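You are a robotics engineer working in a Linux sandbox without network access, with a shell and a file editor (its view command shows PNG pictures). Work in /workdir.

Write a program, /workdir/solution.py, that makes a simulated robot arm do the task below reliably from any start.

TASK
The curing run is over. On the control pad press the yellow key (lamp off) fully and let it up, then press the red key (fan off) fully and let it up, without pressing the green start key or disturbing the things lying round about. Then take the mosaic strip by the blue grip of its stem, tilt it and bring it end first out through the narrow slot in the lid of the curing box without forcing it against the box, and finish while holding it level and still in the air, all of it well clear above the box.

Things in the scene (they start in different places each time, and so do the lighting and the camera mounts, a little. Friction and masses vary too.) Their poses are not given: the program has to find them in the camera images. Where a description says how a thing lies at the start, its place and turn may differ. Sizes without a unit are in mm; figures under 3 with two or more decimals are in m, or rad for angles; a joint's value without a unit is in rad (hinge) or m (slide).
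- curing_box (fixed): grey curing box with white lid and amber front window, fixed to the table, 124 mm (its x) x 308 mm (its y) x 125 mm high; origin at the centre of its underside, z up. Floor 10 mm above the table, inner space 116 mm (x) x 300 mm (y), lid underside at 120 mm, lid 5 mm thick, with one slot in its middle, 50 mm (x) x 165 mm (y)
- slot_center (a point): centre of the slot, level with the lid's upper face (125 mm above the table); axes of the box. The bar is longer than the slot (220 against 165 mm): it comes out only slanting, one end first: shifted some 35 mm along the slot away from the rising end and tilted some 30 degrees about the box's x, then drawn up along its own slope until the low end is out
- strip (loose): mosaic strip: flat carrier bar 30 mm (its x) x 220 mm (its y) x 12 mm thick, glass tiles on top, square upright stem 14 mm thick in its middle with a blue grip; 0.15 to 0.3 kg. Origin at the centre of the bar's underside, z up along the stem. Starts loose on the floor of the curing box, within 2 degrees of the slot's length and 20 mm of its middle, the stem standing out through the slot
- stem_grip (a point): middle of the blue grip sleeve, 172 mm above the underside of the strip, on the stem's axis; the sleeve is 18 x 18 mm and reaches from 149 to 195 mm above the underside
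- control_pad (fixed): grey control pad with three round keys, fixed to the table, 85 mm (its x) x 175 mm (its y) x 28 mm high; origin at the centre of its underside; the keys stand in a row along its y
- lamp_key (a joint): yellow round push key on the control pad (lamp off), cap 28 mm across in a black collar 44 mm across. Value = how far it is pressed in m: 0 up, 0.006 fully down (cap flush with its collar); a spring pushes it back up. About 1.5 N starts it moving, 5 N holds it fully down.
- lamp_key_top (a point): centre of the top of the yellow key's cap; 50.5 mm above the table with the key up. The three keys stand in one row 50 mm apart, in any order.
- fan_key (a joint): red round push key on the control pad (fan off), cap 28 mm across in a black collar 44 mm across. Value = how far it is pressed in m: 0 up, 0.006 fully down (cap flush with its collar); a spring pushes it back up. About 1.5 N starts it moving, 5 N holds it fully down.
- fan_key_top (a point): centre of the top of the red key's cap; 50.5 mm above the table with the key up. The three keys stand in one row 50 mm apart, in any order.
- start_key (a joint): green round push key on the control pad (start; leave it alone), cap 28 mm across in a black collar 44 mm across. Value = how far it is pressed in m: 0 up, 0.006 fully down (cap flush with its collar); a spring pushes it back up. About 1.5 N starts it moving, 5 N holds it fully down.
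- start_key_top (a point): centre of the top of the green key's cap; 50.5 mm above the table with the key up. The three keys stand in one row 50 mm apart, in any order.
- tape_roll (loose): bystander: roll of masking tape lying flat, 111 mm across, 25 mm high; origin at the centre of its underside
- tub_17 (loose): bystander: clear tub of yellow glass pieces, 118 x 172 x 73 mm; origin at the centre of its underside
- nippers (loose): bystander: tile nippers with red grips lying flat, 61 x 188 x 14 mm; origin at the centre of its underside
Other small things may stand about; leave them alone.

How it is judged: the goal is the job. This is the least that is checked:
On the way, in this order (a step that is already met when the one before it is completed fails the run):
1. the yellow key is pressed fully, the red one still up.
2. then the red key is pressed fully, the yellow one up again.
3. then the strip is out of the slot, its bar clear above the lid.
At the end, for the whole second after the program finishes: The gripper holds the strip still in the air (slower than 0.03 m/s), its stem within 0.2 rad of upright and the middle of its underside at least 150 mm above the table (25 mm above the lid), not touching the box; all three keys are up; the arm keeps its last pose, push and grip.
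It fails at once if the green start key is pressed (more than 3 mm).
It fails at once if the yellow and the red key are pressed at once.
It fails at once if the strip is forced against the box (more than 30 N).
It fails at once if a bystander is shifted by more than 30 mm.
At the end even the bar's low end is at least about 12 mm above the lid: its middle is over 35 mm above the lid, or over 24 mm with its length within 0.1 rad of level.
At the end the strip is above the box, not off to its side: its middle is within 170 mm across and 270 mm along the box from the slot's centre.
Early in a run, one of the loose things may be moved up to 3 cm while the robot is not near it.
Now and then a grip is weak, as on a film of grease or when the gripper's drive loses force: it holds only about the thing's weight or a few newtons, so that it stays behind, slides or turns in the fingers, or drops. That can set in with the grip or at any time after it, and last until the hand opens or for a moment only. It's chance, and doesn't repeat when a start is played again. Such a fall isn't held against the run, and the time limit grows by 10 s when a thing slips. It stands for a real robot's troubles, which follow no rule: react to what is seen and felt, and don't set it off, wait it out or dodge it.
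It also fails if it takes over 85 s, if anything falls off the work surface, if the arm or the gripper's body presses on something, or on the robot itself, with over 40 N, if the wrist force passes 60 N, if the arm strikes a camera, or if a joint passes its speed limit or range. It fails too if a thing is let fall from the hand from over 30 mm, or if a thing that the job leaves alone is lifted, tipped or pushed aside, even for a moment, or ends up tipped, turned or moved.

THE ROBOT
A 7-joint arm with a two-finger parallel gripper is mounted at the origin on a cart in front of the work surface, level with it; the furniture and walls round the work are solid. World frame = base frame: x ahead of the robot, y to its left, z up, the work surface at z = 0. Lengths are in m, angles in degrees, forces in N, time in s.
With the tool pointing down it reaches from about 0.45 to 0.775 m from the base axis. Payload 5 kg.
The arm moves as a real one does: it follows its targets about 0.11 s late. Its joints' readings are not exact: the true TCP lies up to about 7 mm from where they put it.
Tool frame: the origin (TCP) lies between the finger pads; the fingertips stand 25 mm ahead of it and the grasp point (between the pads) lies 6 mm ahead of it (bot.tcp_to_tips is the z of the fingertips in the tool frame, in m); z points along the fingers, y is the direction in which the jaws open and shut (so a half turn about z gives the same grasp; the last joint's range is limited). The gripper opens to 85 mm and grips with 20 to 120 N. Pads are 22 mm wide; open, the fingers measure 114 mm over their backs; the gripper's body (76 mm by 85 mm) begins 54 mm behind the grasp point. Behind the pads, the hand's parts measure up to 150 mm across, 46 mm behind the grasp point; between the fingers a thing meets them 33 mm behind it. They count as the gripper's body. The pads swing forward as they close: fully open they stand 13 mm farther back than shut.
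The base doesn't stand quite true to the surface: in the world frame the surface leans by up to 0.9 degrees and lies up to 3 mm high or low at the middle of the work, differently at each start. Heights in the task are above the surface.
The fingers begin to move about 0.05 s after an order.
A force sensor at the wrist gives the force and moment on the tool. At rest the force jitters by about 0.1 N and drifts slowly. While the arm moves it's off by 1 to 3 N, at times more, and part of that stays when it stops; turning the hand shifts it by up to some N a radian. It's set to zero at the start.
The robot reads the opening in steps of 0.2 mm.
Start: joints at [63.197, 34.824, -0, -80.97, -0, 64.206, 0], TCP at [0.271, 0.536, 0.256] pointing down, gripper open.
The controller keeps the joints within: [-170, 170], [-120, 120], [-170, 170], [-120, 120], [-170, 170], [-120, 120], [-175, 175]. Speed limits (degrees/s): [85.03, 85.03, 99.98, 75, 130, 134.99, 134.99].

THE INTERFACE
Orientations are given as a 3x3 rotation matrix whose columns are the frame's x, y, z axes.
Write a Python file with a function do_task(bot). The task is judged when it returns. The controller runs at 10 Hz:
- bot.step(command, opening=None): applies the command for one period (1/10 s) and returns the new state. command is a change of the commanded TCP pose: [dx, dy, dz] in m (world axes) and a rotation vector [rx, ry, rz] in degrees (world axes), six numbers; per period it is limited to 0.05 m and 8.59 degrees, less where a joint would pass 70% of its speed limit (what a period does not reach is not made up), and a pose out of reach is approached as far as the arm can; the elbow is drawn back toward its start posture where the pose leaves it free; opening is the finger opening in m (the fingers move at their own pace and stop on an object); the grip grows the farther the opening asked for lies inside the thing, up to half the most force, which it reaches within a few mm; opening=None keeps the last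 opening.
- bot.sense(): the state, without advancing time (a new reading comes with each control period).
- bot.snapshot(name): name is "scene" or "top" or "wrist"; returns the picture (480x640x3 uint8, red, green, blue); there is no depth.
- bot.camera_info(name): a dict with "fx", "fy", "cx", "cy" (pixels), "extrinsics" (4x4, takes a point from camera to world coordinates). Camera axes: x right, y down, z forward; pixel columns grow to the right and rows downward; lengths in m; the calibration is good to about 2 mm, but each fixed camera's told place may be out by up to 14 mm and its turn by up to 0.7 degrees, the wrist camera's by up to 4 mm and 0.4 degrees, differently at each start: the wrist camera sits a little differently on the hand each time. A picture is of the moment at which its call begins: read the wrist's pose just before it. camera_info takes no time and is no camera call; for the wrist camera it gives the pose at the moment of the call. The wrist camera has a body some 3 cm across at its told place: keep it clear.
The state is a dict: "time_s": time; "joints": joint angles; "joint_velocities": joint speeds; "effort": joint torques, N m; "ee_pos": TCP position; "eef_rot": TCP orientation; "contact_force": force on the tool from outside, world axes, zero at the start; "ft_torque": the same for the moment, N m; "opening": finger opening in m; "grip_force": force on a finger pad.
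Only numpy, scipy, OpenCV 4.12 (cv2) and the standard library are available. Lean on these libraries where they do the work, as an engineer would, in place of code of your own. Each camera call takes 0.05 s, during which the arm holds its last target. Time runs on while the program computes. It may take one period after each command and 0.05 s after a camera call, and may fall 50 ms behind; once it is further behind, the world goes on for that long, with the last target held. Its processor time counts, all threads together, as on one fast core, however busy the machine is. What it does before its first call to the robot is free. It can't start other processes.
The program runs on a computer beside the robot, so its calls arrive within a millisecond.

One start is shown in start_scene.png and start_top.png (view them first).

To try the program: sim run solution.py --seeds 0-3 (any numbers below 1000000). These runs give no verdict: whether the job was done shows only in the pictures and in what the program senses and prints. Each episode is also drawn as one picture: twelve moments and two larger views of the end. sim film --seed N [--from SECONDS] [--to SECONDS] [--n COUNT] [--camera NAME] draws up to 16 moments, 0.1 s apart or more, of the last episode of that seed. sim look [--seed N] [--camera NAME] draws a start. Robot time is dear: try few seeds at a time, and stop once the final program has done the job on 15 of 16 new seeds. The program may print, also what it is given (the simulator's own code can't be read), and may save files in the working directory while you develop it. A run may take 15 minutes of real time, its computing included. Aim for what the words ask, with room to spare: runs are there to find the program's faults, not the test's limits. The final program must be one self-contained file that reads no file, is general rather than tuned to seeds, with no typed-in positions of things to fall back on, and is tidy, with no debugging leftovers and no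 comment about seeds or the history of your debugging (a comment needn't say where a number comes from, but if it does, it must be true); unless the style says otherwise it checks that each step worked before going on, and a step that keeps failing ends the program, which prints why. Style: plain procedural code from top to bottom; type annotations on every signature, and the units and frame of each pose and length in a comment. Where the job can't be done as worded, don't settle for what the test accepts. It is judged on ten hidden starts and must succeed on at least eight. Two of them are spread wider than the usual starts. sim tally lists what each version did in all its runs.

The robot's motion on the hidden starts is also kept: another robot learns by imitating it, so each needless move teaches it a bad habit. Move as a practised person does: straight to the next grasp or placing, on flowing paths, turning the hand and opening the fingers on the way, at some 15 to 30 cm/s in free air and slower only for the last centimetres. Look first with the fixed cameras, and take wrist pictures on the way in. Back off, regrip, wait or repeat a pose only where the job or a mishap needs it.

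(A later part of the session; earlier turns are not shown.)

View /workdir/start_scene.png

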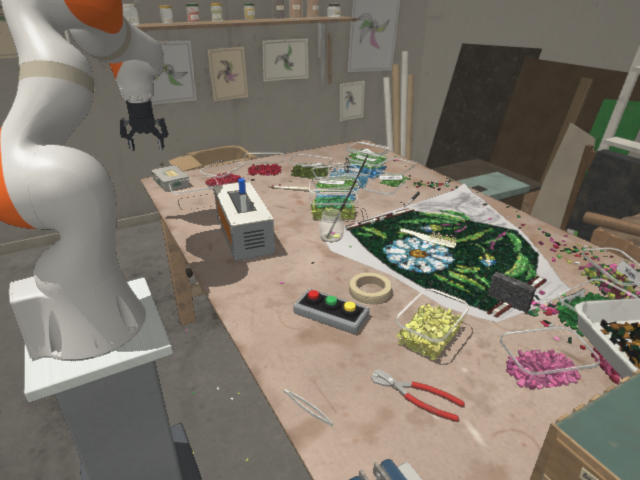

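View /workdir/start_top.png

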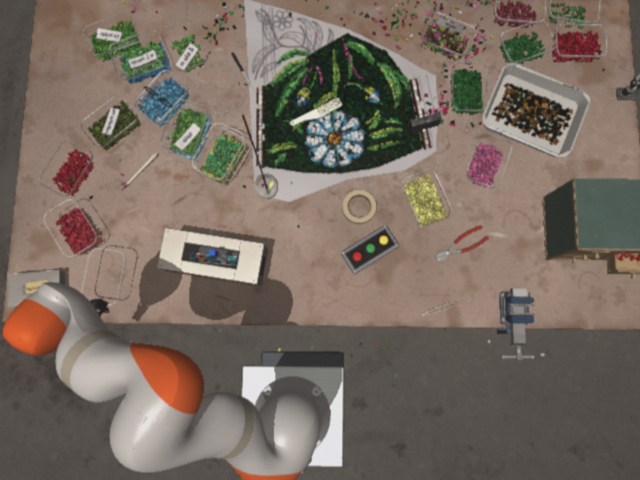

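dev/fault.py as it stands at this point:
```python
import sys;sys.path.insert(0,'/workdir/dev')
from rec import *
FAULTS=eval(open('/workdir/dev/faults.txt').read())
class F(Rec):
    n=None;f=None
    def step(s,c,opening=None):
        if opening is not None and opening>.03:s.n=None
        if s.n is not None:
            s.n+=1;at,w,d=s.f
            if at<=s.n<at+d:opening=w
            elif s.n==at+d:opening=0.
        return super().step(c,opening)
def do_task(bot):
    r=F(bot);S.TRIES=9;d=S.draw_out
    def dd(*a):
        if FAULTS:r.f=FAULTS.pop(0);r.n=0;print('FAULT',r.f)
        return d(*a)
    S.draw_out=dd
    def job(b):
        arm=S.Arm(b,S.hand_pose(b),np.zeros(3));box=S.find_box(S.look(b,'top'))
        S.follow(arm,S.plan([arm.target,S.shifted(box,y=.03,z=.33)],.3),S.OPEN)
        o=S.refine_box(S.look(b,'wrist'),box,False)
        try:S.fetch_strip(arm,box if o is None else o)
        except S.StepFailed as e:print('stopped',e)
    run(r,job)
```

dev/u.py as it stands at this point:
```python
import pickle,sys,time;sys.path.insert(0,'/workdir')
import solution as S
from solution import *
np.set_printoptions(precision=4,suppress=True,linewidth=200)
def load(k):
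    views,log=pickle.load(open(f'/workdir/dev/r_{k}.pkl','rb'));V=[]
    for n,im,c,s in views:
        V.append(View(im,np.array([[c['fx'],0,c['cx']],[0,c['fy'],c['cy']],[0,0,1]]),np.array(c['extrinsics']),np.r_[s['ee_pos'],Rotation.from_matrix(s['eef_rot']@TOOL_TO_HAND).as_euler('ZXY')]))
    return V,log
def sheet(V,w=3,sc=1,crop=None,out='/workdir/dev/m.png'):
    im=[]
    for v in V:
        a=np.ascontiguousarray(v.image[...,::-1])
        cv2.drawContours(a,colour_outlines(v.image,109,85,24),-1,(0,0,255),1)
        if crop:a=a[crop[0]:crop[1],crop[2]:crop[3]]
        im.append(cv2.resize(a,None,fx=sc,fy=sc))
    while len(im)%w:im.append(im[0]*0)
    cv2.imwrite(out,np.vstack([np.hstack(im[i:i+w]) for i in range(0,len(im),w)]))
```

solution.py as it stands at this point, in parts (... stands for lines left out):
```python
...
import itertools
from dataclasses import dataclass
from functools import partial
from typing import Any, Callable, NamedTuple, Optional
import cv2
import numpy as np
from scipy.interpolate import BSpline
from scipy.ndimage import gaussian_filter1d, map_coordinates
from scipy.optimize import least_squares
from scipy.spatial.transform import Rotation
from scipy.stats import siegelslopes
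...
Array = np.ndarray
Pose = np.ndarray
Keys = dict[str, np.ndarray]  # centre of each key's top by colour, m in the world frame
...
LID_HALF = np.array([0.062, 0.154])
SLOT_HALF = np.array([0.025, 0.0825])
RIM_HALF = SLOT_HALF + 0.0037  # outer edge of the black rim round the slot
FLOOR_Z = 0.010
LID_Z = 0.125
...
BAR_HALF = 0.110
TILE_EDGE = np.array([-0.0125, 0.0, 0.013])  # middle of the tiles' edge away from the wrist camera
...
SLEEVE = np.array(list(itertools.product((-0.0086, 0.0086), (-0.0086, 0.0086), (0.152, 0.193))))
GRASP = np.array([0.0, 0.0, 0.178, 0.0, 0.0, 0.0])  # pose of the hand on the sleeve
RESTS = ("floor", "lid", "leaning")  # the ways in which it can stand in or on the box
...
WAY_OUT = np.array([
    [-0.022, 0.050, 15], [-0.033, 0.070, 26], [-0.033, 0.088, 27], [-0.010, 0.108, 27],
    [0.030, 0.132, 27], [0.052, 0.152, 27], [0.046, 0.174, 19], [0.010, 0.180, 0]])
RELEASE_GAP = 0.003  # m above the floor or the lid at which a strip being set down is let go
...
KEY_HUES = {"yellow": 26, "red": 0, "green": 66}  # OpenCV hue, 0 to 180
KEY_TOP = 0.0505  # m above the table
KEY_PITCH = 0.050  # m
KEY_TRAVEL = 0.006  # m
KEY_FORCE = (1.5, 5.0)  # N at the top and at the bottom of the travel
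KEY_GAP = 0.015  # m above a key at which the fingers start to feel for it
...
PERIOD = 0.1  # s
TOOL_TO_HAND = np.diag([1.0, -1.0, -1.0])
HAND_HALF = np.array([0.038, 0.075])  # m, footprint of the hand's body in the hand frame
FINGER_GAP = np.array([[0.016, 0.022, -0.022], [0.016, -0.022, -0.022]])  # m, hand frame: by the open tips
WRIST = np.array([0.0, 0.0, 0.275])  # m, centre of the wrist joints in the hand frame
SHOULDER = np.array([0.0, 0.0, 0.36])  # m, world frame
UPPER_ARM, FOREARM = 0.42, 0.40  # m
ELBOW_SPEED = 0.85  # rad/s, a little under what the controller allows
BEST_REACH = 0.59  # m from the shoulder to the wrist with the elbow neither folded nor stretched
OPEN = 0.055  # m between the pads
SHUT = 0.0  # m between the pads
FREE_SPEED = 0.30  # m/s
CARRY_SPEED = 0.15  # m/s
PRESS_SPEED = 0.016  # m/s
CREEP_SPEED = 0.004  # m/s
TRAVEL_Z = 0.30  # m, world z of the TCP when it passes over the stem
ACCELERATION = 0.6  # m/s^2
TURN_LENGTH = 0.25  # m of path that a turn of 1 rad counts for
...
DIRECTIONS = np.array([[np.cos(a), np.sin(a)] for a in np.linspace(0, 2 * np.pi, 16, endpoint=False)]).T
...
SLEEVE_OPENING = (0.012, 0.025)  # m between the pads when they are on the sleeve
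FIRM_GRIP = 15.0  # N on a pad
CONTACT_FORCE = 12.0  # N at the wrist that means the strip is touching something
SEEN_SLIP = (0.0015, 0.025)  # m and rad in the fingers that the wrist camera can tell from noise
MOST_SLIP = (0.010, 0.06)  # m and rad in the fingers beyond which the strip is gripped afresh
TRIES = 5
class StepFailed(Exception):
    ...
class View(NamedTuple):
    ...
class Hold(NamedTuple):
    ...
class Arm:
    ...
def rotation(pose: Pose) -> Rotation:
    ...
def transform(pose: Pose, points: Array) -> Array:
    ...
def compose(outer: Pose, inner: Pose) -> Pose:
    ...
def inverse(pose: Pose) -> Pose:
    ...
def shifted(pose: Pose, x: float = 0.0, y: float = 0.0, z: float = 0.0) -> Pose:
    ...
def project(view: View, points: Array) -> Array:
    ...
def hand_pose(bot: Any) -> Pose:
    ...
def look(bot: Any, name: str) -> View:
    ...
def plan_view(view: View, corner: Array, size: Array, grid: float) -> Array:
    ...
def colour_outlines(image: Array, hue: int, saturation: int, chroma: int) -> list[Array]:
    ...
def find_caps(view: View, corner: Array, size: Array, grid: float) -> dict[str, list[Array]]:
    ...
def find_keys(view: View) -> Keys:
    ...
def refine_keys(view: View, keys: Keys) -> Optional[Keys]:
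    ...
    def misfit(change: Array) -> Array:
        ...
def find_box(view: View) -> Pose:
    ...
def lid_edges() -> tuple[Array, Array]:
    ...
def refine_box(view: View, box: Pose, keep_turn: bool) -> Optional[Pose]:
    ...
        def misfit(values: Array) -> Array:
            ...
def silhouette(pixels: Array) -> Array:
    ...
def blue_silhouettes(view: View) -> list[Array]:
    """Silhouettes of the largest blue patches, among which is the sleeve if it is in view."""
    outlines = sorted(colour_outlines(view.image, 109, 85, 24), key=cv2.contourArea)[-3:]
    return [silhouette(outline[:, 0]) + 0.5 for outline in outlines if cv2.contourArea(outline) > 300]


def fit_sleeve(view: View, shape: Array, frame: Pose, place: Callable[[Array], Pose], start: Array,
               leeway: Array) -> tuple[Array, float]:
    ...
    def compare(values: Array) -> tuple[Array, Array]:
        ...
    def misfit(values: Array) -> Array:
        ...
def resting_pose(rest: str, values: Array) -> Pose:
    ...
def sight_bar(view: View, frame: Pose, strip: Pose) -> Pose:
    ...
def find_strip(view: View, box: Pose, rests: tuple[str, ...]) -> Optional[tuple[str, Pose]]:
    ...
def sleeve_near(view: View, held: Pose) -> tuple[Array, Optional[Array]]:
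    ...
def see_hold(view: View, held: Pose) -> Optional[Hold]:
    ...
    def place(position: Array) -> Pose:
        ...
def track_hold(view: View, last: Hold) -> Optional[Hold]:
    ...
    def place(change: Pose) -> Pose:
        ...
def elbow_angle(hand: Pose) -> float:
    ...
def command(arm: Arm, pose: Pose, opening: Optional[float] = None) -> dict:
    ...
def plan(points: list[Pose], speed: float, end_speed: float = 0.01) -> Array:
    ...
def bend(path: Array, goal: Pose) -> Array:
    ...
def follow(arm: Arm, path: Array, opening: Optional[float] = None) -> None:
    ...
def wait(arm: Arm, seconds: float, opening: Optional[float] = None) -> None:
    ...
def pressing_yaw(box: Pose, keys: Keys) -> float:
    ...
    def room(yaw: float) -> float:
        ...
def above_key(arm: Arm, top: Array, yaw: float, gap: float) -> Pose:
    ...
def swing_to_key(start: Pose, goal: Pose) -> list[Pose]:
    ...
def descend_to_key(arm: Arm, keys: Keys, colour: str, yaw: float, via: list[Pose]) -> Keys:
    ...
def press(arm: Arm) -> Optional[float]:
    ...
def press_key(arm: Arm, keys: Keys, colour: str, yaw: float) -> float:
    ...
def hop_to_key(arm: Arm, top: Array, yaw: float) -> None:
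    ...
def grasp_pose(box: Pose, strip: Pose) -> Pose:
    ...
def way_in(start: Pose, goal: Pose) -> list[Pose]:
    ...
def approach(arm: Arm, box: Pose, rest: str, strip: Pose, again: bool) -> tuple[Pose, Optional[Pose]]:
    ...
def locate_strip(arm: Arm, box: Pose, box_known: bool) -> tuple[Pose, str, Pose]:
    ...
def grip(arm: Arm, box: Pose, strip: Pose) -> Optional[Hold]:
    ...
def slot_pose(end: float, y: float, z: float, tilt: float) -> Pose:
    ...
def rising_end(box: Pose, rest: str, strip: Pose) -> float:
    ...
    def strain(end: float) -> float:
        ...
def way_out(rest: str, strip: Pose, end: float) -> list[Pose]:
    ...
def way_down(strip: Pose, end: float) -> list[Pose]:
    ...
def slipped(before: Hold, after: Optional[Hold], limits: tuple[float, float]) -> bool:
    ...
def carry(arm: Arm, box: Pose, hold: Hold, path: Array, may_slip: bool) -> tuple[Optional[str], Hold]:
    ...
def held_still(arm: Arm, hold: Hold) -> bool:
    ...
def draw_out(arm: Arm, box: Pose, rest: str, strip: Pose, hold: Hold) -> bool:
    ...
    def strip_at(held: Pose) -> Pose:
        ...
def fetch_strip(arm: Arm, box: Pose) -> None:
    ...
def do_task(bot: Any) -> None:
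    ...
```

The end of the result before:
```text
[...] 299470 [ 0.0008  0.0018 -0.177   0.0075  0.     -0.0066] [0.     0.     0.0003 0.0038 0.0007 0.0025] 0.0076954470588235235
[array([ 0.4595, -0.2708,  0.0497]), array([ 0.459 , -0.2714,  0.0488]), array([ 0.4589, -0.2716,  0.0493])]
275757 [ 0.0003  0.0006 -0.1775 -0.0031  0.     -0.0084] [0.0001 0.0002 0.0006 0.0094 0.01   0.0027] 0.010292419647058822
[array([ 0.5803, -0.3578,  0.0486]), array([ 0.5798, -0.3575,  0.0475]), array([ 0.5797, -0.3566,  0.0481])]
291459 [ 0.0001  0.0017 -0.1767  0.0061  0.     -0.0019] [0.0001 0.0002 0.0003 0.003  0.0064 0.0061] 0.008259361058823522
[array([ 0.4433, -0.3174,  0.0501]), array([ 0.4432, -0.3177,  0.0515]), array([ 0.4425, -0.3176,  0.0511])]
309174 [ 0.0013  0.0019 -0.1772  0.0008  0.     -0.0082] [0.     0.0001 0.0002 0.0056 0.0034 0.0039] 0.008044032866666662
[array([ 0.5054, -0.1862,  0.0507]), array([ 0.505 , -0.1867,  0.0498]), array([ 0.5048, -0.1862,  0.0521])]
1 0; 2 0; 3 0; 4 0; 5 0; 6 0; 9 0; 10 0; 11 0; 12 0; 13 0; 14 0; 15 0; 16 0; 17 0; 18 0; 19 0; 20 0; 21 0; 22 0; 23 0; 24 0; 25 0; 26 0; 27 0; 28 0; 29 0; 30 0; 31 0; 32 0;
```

```bash
cd /workdir; echo "[(9,.01803,99),(6,.0184,1),(15,.01806,99)]" > dev/faults.txt; sim run dev/fault.py --seeds 11 | cut -c1-190; sim run dev/rec.py --seeds 100-103 | grep -v 'key pressed\|drawn'
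```

```text
seed 11: ran (23.32 s, 0.07 s of it while the program computed)
  peaks (forces smoothed over 0.04 s; joint_speed as a share of its limit): {'wrist_N': 7.51, 'joint_speed': 0.52}
  printed:
    3.05 find_strip None
    4.40 approach [ 0.4306  0.0807 -0.0059 -0.4939  0.0021 -0.0163] [ 0.0017 -0.0117  0.01   -0.088   0.     -0.0007] boxshift [-0.0005  0.0001 -0.0014 -0.0007]
    4.85 see_hold [-0.0001 -0.0017 -0.1755 -0.0011 -0.0003 -0.0034]
    FAULT (9, 0.01803, 99)
    6.00 track_hold [ 0.      0.      0.0002 -0.0048  0.0027 -0.0007] op 0.0180 g 1.2 F [ 1.2  1.8 -2.3]
    6.15 track_hold [ 0.      0.      0.0002 -0.005   0.0027 -0.0018] op 0.0180 g 1.7 F [ 1.6  2.  -0.7]
    6.30 track_hold [0.     0.     0.0002 0.0014 0.0041 0.0001] op 0.0180 g 1.9 F [ 0.9  1.4 -1.9]
    6.30 carry slipped [ 0.      0.032   0.0735  0.     -0.4424  0.    ] lagerr 0.0232
    the strip slipped
    6.45 track_hold [-0.      0.0001  0.     -0.0015  0.0027  0.0056] op 0.0180 g 2.4 F [-0.4  0.6 -1.6]
    6.60 track_hold [ 0.      0.0001  0.     -0.0011  0.0015  0.0036] op 0.0180 g 2.5 F [-0.7  0.5 -1.7]
    6.75 track_hold [ 0.      0.      0.0002 -0.0015  0.0033 -0.    ] op 0.0180 g 2.4 F [-0.8 -0.1 -0.9]
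    6.90 track_hold [ 0.      0.      0.0002 -0.0027  0.0033  0.0003] op 0.0180 g 2.2 F [-0.  -1.7 -1.1]
    7.05 track_hold [ 0.      0.      0.0001 -0.003   0.0043  0.0006] op 0.0180 g 2.0 F [-1.  -0.9 -1.8]
    7.20 track_hold [ 0.      0.      0.0001 -0.0029  0.0014  0.0005] op 0.0180 g 1.8 F [-0.8 -1.4 -1.9]
    7.35 track_hold [ 0.      0.0001  0.0001 -0.0036  0.0028  0.0009] op 0.0180 g 1.6 F [-1.3 -1.  -3.5]
    7.50 track_hold [ 0.     -0.0001 -0.0062 -0.0029  0.0079  0.0015] op 0.0180 g 1.4 F [-1.8 -0.6 -2.4]
    7.65 track_hold [ 0.     -0.0001 -0.0029 -0.0008  0.0015 -0.0007] op 0.0180 g 2.4 F [-0.4 -0.2 -1.2]
    7.80 track_hold [-0.      0.0001 -0.0036  0.0014 -0.0072 -0.0016] op 0.0180 g 0.2 F [-0.6 -0.6  0. ]
    7.95 track_hold [ 0.0001 -0.0001 -0.0013 -0.0015  0.0089 -0.0001] op 0.0180 g 1.4 F [-0.8  0.5 -2.4]
    8.10 track_hold [ 0.0001 -0.0001 -0.0035 -0.0018  0.0085 -0.0026] op 0.0180 g 3.6 F [-0.7 -0.4  0.4]
    8.25 track_hold [-0.     -0.0001 -0.0001 -0.0004  0.0043 -0.    ] op 0.0180 g 3.7 F [-0.2  0.2 -0.5]
    8.40 track_hold [-0.     -0.     -0.     -0.      0.0016 -0.0006] op 0.0180 g 4.4 F [-0.6 -0.3  0.6]
    8.40 carry None [0.    0.01  0.013 0.    0.    0.   ] lagerr 0.0005
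    8.75 find_strip ('floor', array([ 0.0001,  0.0095,  0.01  ,  0.0036,  0.    , -0.0037]))
    9.00 find_strip ('floor', array([ 0.0001,  0.0095,  0.01  ,  0.0042, -0.    , -0.0049]))
    9.15 find_strip ('floor', array([ 0.0001,  0.0094,  0.01  ,  0.0023,  0.    , -0.0052]))
    9.65 approach [ 0.4305  0.0811 -0.0048 -0.4939  0.0021 -0.0163] [ 0.0001  0.0094  0.01    0.0023  0.     -0.0052] boxshift [-0.     -0.     -0.0001  0.    ]
    10.10 see_hold [ 0.0003 -0.0018 -0.1768 -0.0021 -0.0001  0.0009]
    FAULT (6, 0.0184, 1)
    10.85 track_hold [ 0.     -0.0005 -0.003   0.0006  0.022  -0.0005] op 0.0185 g 6.2 F [ 0.6  3.6 -1.8]
    11.00 track_hold [ 0.      0.0006 -0.0105 -0.0017 -0.005  -0.0002] op 0.0171 g 58.3 F [2.  4.7 5.9]
    11.00 carry slipped [ 0.0001  0.0189  0.0415 -0.0017 -0.2747 -0.0007] lagerr 0.0383
    the strip slipped
    12.50 carry None [-0.      0.0189  0.013  -0.      0.      0.    ] lagerr 0.0006
    12.85 find_strip ('floor', array([-0.0001,  0.0171,  0.01  ,  0.0004,  0.    , -0.0051]))
    13.10 find_strip ('floor', array([-0.0001,  0.0172,  0.01  ,  0.0004,  0.    , -0.0059]))
    13.25 find_strip ('floor', array([-0.0001,  0.0172,  0.01  ,  0.0012,  0.    , -0.0051]))
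    13.75 approach [ 0.4305  0.0813 -0.0048 -0.4939  0.0021 -0.0163] [-0.0001  0.0172  0.01    0.0012  0.     -0.0051] boxshift [ 0.      0.0001 -0.0001  0.    ]
    14.20 see_hold [ 0.0002 -0.0018 -0.1769 -0.0018 -0.0001  0.0008]
    FAULT (15, 0.01806, 99)
    16.10 track_hold [-0.      0.      0.      0.0003 -0.0005 -0.0017] op 0.0180 g 1.7 F [-0.6  0.5 -1.2]
    16.25 track_hold [ 0.     -0.     -0.0001  0.      0.0034 -0.0015] op 0.0180 g 1.9 F [ 0.  -1.3 -1.4]
    16.40 track_hold [ 0.     -0.0001 -0.0001  0.0011  0.0033 -0.0016] op 0.0180 g 2.1 F [-0.3  0.2 -1.1]
    16.40 carry slipped [ 0.     -0.0264  0.1309  0.     -0.4712 -0.    ] lagerr 0.0054
    the strip slipped
    16.55 track_hold [-0.     -0.0001 -0.0002 -0.0011  0.004  -0.0019] op 0.0180 g 2.3 F [-0.2 -0.2 -1.3]
    16.70 track_hold [-0.     -0.0001 -0.0002 -0.0001  0.004  -0.0017] op 0.0180 g 2.2 F [-1.   0.4 -0.4]
    16.85 track_hold [-0.     -0.0001 -0.0002  0.0007  0.0046 -0.0011] op 0.0180 g 2.1 F [-0.6 -0.1 -0.1]
    17.00 track_hold [ 0.     -0.0001 -0.0002 -0.0003  0.0029 -0.001 ] op 0.0180 g 2.2 F [-0.5 -0.4 -0.7]
    17.15 track_hold [ 0.     -0.0001 -0.0002 -0.0004  0.0029 -0.0015] op 0.0180 g 2.2 F [-0.1 -0.8 -0.1]
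    17.30 track_hold [ 0.     -0.0001 -0.0002  0.0001  0.0033 -0.0011] op 0.0180 g 2.1 F [-1.  -0.7 -0.4]
    17.45 track_hold [ 0.     -0.0001 -0.0002 -0.0007  0.0043 -0.0018] op 0.0180 g 1.9 F [-1.1 -1.1 -0.5]
    17.60 track_hold [ 0.     -0.0001 -0.0002 -0.0012  0.0032 -0.0016] op 0.0180 g 1.8 F [-0.1 -0.1 -0.9]
    17.75 track_hold [ 0.     -0.0001 -0.0002 -0.0006  0.0035 -0.0012] op 0.0180 g 1.6 F [-0.2 -1.  -0.4]
    17.90 track_hold [ 0.     -0.     -0.0001 -0.0015  0.0014 -0.0013] op 0.0180 g 1.4 F [-0.9 -0.7 -0.1]
    18.05 track_hold [ 0.     -0.0006 -0.0062 -0.0042  0.0195 -0.0015] op 0.0180 g 2.3 F [-11.   -5.4   1.4]
    18.20 track_hold [-0.      0.0005 -0.0227  0.0039 -0.0121 -0.001 ] op 0.0180 g 0.3 F [-1.  -0.6 -0.8]
    18.35 track_hold [ 0.0001 -0.     -0.0017  0.0037  0.0089 -0.0047] op 0.0180 g 0.0 F [-0.2 -0.2  1.4]
    18.50 track_hold [-0.0007 -0.0004 -0.0142 -0.0037 -0.0094  0.0003] op 0.0180 g 0.0 F [ 0.1  0.4 -0.3]
    18.50 carry dropped [-0.0009 -0.0035  0.1255 -0.0036 -0.0103  0.0002] lagerr 0.0027
    18.85 find_strip ('lid', array([-0.0009, -0.005 ,  0.125 ,  0.0018,  0.    , -0.0057]))
    19.10 find_strip ('lid', array([-0.0008, -0.005 ,  0.125 ,  0.0006,  0.    , -0.0054]))
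    19.25 find_strip ('lid', array([-0.001 , -0.0051,  0.125 ,  0.0014,  0.    , -0.0059]))
    19.40 find_strip ('lid', array([-0.0009, -0.0049,  0.125 ,  0.0014, -0.    , -0.0056]))
    20.00 approach [ 0.4309  0.0808 -0.0049 -0.4939  0.0021 -0.0163] [-0.0009 -0.0049  0.125   0.0014 -0.     -0.0056] boxshift [-0.0001 -0.0001 -0.0005  0.    ]
    20.45 see_hold [ 0.0005 -0.0017 -0.1762 -0.0013 -0.0002 -0.0003]
    21.55 carry None [-0.0004 -0.0066  0.18   -0.      0.      0.    ] lagerr 0.0012
    the strip is held level above the box
    saved 253538
seed 11 drawn, picture: /workdir/pics/film_14_11.png
1 run
seed 100: ran (17.67 s, 0.07 s of it while the program computed)
  peaks (forces smoothed over 0.04 s; joint_speed as a share of its limit): {'wrist_N': 17.93, 'joint_speed': 0.46}
  printed:
    0.12 pressing_yaw (0, 0)
    6.08 press_key 5.2
    8.28 press_key 4.6
    10.22 find_strip None
    11.68 approach [ 0.5024  0.2749 -0.0001  0.032  -0.0098 -0.0037] [ 0.0042  0.0025  0.01    0.0232  0.     -0.0065] boxshift [-0.0025  0.0081  0.0035  0.032 ]
    12.12 see_hold [-0.0012 -0.0007 -0.1773 -0.0023 -0.0006 -0.0021]
    15.97 carry None [-0.    0.01  0.18 -0.    0.   -0.  ] lagerr 0.0108
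    the strip is held level above the box
    saved 275139
seed 101: ran (17.77 s, 0.07 s of it while the program computed)
  peaks (forces smoothed over 0.04 s; joint_speed as a share of its limit): {'wrist_N': 13.11, 'joint_speed': 0.47}
  printed:
    0.12 pressing_yaw (-15, -15)
    6.47 press_key 2.7
    8.47 press_key 2.5
    11.78 approach [ 0.5844  0.1318 -0.0001 -0.2691  0.0057 -0.0191] [ 0.0029  0.0005  0.01    0.1082  0.     -0.0091] boxshift [ 0.002   0.0074  0.002  -0.0073]
    12.22 see_hold [ 0.0003 -0.001  -0.1774  0.0003 -0.     -0.0034]
    16.07 carry None [ 0.    0.01  0.18 -0.    0.    0.  ] lagerr 0.0110
    the strip is held level above the box
    saved 240823
seed 102: ran (17.48 s, 0.08 s of it while the program computed)
  peaks (forces smoothed over 0.04 s; joint_speed as a share of its limit): {'wrist_N': 15.63, 'joint_speed': 0.47}
  printed:
    0.13 pressing_yaw (-18, -18)
    5.88 press_key 6.6
    7.88 press_key 6.2
    11.48 approach [ 0.574   0.2091 -0.0011 -0.314   0.013  -0.0039] [ 0.0024 -0.0014  0.01    0.0022  0.     -0.0054] boxshift [-0.0016  0.0042  0.0072  0.0001]
    11.93 see_hold [-0.0002 -0.0001 -0.1778 -0.0007 -0.0002 -0.0036]
    15.78 carry None [ 0.    0.01  0.18  0.    0.   -0.  ] lagerr 0.0107
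    the strip is held level above the box
    saved 299120
seed 103: ran (17.78 s, 0.08 s of it while the program computed)
  peaks (forces smoothed over 0.04 s; joint_speed as a share of its limit): {'wrist_N': 16.41, 'joint_speed': 0.4}
  printed:
    0.13 pressing_yaw (9, 9)
    5.98 press_key 1.3
    7.98 press_key 1.4
    10.33 find_strip None
    10.68 find_strip None
    11.78 approach [ 0.5615  0.2408 -0.0001  0.1501 -0.0048 -0.0177] [ 0.0036 -0.0167  0.01    0.0133  0.     -0.0071] boxshift [-0.0009  0.0096  0.0038 -0.007 ]
    12.23 see_hold [-0.0007 -0.0028 -0.1791  0.0017 -0.0002 -0.0031]
    16.08 carry None [-0.    0.01  0.18 -0.    0.    0.  ] lagerr 0.0107
    the strip is held level above the box
    saved 262165
4 run
```

```bash
cd /workdir/dev; cat > t11.py <<'E'
from u import *
A=[]
for k,b in (('262165',[0.5615,0.2408,-0.0001,0.1501,-0.0048,-0.0177]),('275139',[0.5024,0.2749,-0.0001,0.032,-0.0098,-0.0037])):
    V,log=load(k);b=np.array(b);A+=V[4:8]
    for v in V[4:8]:
        bb=refine_box(v,b,False)
        print([ (round(e,2),q) for sh in blue_silhouettes(v) for q,e in [fit_sleeve(v,sh,bb,partial(resting_pose,'floor'),np.zeros(3),np.array([.01,.04,.03]))]])
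sheet(A,4,.9,(100,380,60,500))
P=np.array([s['ee_pos'] for s,_,_ in log]);t=np.array([s['time_s'] for s,_,_ in log]);v=np.linalg.norm(np.diff(P,axis=0),axis=1)/np.diff(t)
print((v*100).round().astype(int))
E
python3 t11.py
```

View /workdir/dev/m.png

```text
[(5.11, array([ 0.0012, -0.0097, -0.0448]))]
[(5.52, array([-0.0011, -0.0115, -0.0595]))]
[(1.71, array([ 0.0021, -0.0162,  0.0073]))]
[(1.44, array([ 0.0024, -0.0167,  0.0055]))]
[(5.36, array([ 0.0021,  0.005 , -0.1556]))]
[(2.45, array([ 0.0035,  0.0103, -0.0402]))]
[(1.52, array([0.0023, 0.0069, 0.0199]))]
[(1.39, array([0.003 , 0.0024, 0.0036]))]
[ 5  7 11 17 22 25 26 26 26 26 26 26 27 27 27 27 27 27 27 28 28 28 28 28 29 29 29 29 29 29 29 29 29 29 28 19 21 19 22 16 13 10  6  4  2  2  2  2  2  2  2  2  2  1  1  0  0  0  3  8 13 18 22 20 15 10
  6  4  2  2  2  2  2  2  1  1  1  0  0  0  3  8 14 21 26 29 27 25 26 28 30 30 30 30 30 30 30 30 23 26 23 25 25 15 15 14 13 11  7  4  3  2  0  0  0  0  3  6 11 11 12 11 12 10 11  9  7  6 11 11 13 11
 13 11 12 10 10  7  6  5  5  4  3  2  1  1  1  0  0]
```

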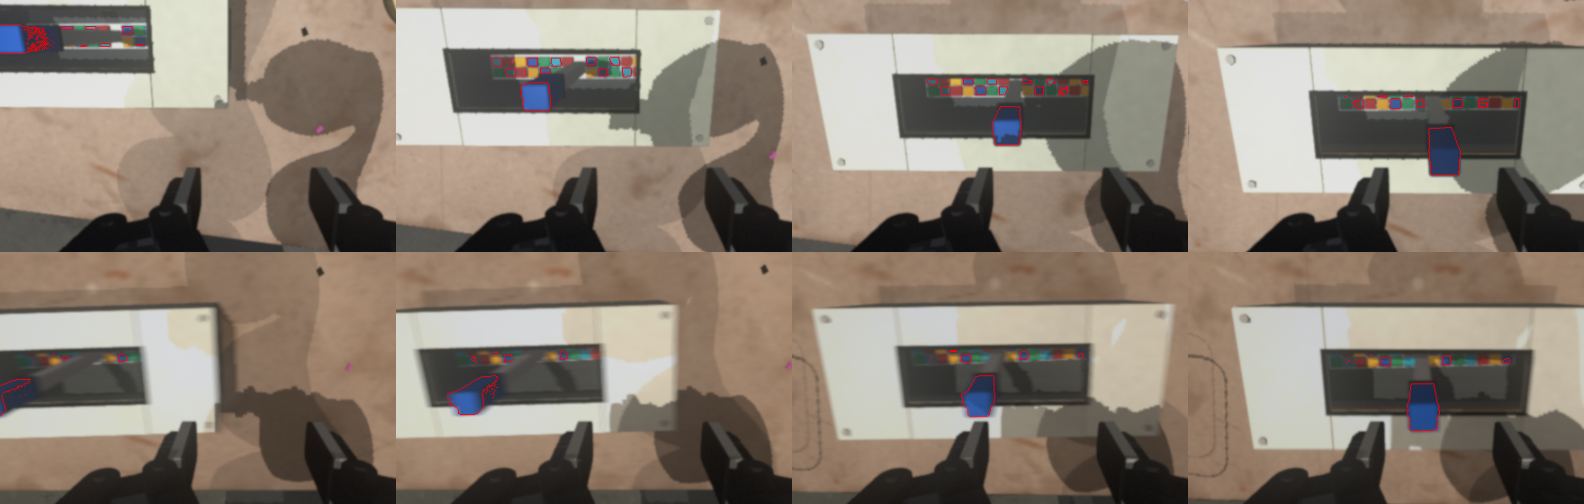

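```bash
cd /workdir/dev; cat > t12.py <<'E'
from u import *
import glob,os
D=[]
for f in sorted(glob.glob('r_*.pkl')):
    k=f[2:-4]
    try:V,log=load(k)
    except Exception: continue
    if len(V)<20 or V[0].camera[2,3]<1 or V[1].hand[1]>0: continue
    b0=find_box(V[0]);kr=find_keys(V[0]);kk=refine_keys(V[2],kr);b0[:3]+=kk['red']-kr['red'];B=[refine_box(v,b0,False) for v in V[4:8]]
    D.append((k,V,B))
    if k in('262165','275139'):
        print(cv2.cvtColor(V[5].image,cv2.COLOR_RGB2HSV)[195 if k=='262165' else 255,(245 if k=='262165' else 150):][:24:3].tolist())
    h=cv2.cvtColor(V[-5].image,cv2.COLOR_RGB2HSV);print(k,h[295,338],h[325,338],h[355,338],sum(b is None for b in B))
for sat,ch in ((85,24),(70,18),(60,14),(50,12)):
    S.blue_silhouettes=lambda view:[silhouette(o[:,0])+.5 for o in sorted(colour_outlines(view.image,109,sat,ch),key=cv2.contourArea)[-3:] if cv2.contourArea(o)>300]
    print(sat,ch)
    for k,V,B in D:
        E=[min([99]+[fit_sleeve(v,sh,b,partial(resting_pose,'floor'),np.zeros(3),np.array([.01,.04,.03]))[1] for sh in S.blue_silhouettes(v)]) for v,b in zip(V[4:8],B) if b is not None]
        H=see_hold(V[-15],np.array([0,0,-.178,0,0,0]));T=[track_hold(v,H) for v in V[-14:]]
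        C=np.abs([compose(t.pose,inverse(H.pose)) for t in T if t]).max(0)
        print('  ',k,np.round(E,1),sum(t is None for t in T),C)
E
python3 t12.py
```

```text
240823 [109 216  65] [110 212  66] [109 215 101] 0
[[107, 30, 59], [30, 7, 73], [40, 10, 78], [60, 6, 86], [60, 6, 90], [90, 6, 89], [90, 3, 88], [90, 3, 88]]
262165 [112 115  71] [111 169  68] [109 206  94] 0
265057 [110 213  91] [109 227  74] [110 205  97] 0
[[111, 135, 91], [112, 112, 75], [112, 97, 66], [112, 88, 67], [111, 92, 64], [112, 90, 65], [111, 89, 66], [110, 86, 65]]
275139 [111 139  77] [110 166  77] [108 192  77] 0
275757 [109 197  66] [108 209  66] [108 207  95] 0
291459 [107 214 123] [107 212 124] [107 221 127] 0
299120 [109 200  84] [109 204  85] [108 203  94] 0
299470 [108 202  77] [107 212  77] [107 215  95] 0
309174 [110 168  91] [109 187  79] [108 211  98] 0
85 24
   240823 [0.8 0.8 0.8 0.7] 0 [0.     0.0001 0.0002 0.0027 0.0025 0.0051]
   262165 [5.1 5.5 1.7 1.4] 0 [0.0001 0.0001 0.0003 0.0062 0.006  0.003 ]
   265057 [1.4 1.3 1.  1. ] 0 [0.     0.0002 0.0005 0.0092 0.0071 0.0023]
   275139 [5.1 2.5 1.5 1.4] 0 [0.     0.0003 0.0004 0.0083 0.0048 0.0061]
   275757 [0.8 0.6 0.9 1. ] 0 [0.0001 0.0001 0.0005 0.0075 0.0061 0.007 ]
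   291459 [0.6 0.5 0.6 0.6] 0 [0.0001 0.0001 0.0002 0.0069 0.0044 0.0031]
   299120 [0.5 0.6 1.1 0.9] 0 [0.     0.0001 0.0003 0.0061 0.0027 0.0018]
   299470 [0.6 0.7 0.6 0.7] 0 [0.     0.     0.0003 0.0027 0.0007 0.0025]
   309174 [0.4 0.6 0.8 0.8] 0 [0.     0.0001 0.0002 0.0052 0.0034 0.0039]
70 18
   240823 [0.8 0.8 0.8 0.7] 0 [0.     0.0001 0.0003 0.0055 0.0041 0.0039]
   262165 [0.8 0.9 1.2 1.1] 0 [0.0001 0.0001 0.0004 0.008  0.0041 0.0025]
   265057 [1.4 1.3 0.9 1. ] 0 [0.0001 0.0001 0.0005 0.013  0.0059 0.0043]
   275139 [2.1 1.  1.4 1.2] 0 [0.     0.0002 0.0004 0.0067 0.0076 0.0048]
   275757 [1.1 2.  0.8 1. ] 0 [0.     0.0001 0.0006 0.0064 0.0041 0.0026]
   291459 [0.4 0.5 0.6 0.7] 0 [0.     0.     0.0002 0.005  0.0026 0.0024]
   299120 [0.6 0.5 1.  0.8] 0 [0.     0.0001 0.0003 0.0078 0.0049 0.0017]
   299470 [0.6 0.5 0.5 0.7] 0 [0.     0.0001 0.0003 0.0046 0.0038 0.0036]
   309174 [0.3 0.5 0.8 0.7] 0 [0.     0.0002 0.0002 0.0087 0.0033 0.0071]
60 14
   240823 [0.7 0.8 0.9 0.7] 0 [0.     0.0001 0.0002 0.003  0.0045 0.0058]
   262165 [0.9 0.5 1.  0.9] 0 [0.0001 0.0001 0.0004 0.0087 0.0062 0.0024]
   265057 [1.4 1.3 1.  1. ] 0 [0.0001 0.0001 0.0007 0.0094 0.0088 0.0032]
   275139 [1.4 1.2 1.3 1.2] 0 [0.     0.0001 0.0004 0.0084 0.003  0.0062]
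   275757 [1.2 2.2 0.8 0.9] 0 [0.     0.0001 0.0006 0.0086 0.0034 0.0026]
   291459 [0.6 0.7 0.6 0.7] 0 [0.     0.     0.0002 0.0042 0.0012 0.0035]
   299120 [0.7 0.6 1.1 0.7] 0 [0.     0.0001 0.0003 0.0062 0.003  0.0021]
   299470 [0.6 0.5 0.6 0.8] 0 [0.0001 0.0001 0.0003 0.0108 0.0028 0.0039]
   309174 [0.4 0.4 0.7 0.6] 0 [0.     0.0001 0.0003 0.0035 0.0053 0.0064]
50 12
   240823 [0.8 0.9 0.9 0.7] 0 [0.     0.0001 0.0003 0.0053 0.0038 0.0026]
   262165 [1.1 0.6 0.9 0.8] 0 [0.0001 0.0001 0.0002 0.0074 0.0063 0.0029]
   265057 [1.4 1.3 1.  1. ] 0 [0.     0.0002 0.0006 0.0137 0.006  0.0046]
   275139 [0.9 1.5 1.4 1.2] 0 [0.     0.0002 0.0003 0.005  0.0026 0.0046]
   275757 [1.4 2.3 0.9 0.9] 0 [0.     0.0001 0.0007 0.0062 0.0034 0.0025]
   291459 [0.6 0.8 0.7 0.9] 0 [0.     0.0001 0.0002 0.0048 0.0011 0.004 ]
   299120 [0.7 0.5 1.  0.8] 0 [0.     0.     0.0004 0.007  0.0031 0.0022]
   299470 [0.7 0.5 0.5 0.8] 0 [0.     0.     0.0003 0.0031 0.0034 0.0015]
   309174 [0.5 0.5 0.6 0.6] 0 [0.     0.0001 0.0002 0.0041 0.0039 0.0118]
```

```bash
cd /workdir; sed -i 's/colour_outlines(view.image, 109, 85, 24)/colour_outlines(view.image, SLEEVE_HUE, 62, 15)/; s/^GRASP = /SLEEVE_HUE = 109  # OpenCV hue, 0 to 180\nGRASP = /' solution.py; python3 -m pyflakes solution.py 2>&1 | head; sim run solution.py --seeds 200-207
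```

```text
seed 200: ran (17.08 s, 0.08 s of it while the program computed)
  peaks (forces smoothed over 0.04 s; joint_speed as a share of its limit): {'wrist_N': 15.29, 'joint_speed': 0.46}
  printed:
    yellow key pressed to its stop
    red key pressed to its stop
    the strip is held level above the box
seed 201: ran (16.87 s, 0.07 s of it while the program computed)
  peaks (forces smoothed over 0.04 s; joint_speed as a share of its limit): {'wrist_N': 17.66, 'joint_speed': 0.41}
  printed:
    yellow key pressed to its stop
    red key pressed to its stop
    the strip is held level above the box
seed 202: ran (17.68 s, 0.08 s of it while the program computed)
  peaks (forces smoothed over 0.04 s; joint_speed as a share of its limit): {'wrist_N': 17.82, 'joint_speed': 0.44}
  printed:
    yellow key pressed to its stop
    red key pressed to its stop
    the strip is held level above the box
seed 203: ran (17.28 s, 0.08 s of it while the program computed)
  peaks (forces smoothed over 0.04 s; joint_speed as a share of its limit): {'wrist_N': 15.65, 'joint_speed': 0.42}
  printed:
    yellow key pressed to its stop
    red key pressed to its stop
    the strip is held level above the box
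seed 204: ran (17.46 s, 0.06 s of it while the program computed)
  peaks (forces smoothed over 0.04 s; joint_speed as a share of its limit): {'wrist_N': 16.06, 'joint_speed': 0.43}
  printed:
    yellow key pressed to its stop
    red key pressed to its stop
    the strip is held level above the box
seed 205: ran (18.07 s, 0.07 s of it while the program computed)
  peaks (forces smoothed over 0.04 s; joint_speed as a share of its limit): {'wrist_N': 13.69, 'joint_speed': 0.44}
  printed:
    yellow key pressed to its stop
    red key pressed to its stop
    the strip is held level above the box
seed 206: ran (17.16 s, 0.06 s of it while the program computed)
  peaks (forces smoothed over 0.04 s; joint_speed as a share of its limit): {'wrist_N': 13.55, 'joint_speed': 0.39}
  printed:
    yellow key pressed to its stop
    red key pressed to its stop
    the strip is held level above the box
seed 207: ran (16.79 s, 0.09 s of it while the program computed)
  peaks (forces smoothed over 0.04 s; joint_speed as a share of its limit): {'wrist_N': 19.59, 'joint_speed': 0.44}
  printed:
    yellow key pressed to its stop
    red key pressed to its stop
    the strip is held level above the box
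seed 200 drawn, picture: /workdir/pics/film_26_200.png
seed 201 drawn, picture: /workdir/pics/film_26_201.png
seed 202 drawn, picture: /workdir/pics/film_26_202.png
seed 203 drawn, picture: /workdir/pics/film_26_203.png
seed 204 drawn, picture: /workdir/pics/film_26_204.png
seed 205 drawn, picture: /workdir/pics/film_26_205.png
seed 206 drawn, picture: /workdir/pics/film_26_206.png
seed 207 drawn, picture: /workdir/pics/film_26_207.png
8 run
```

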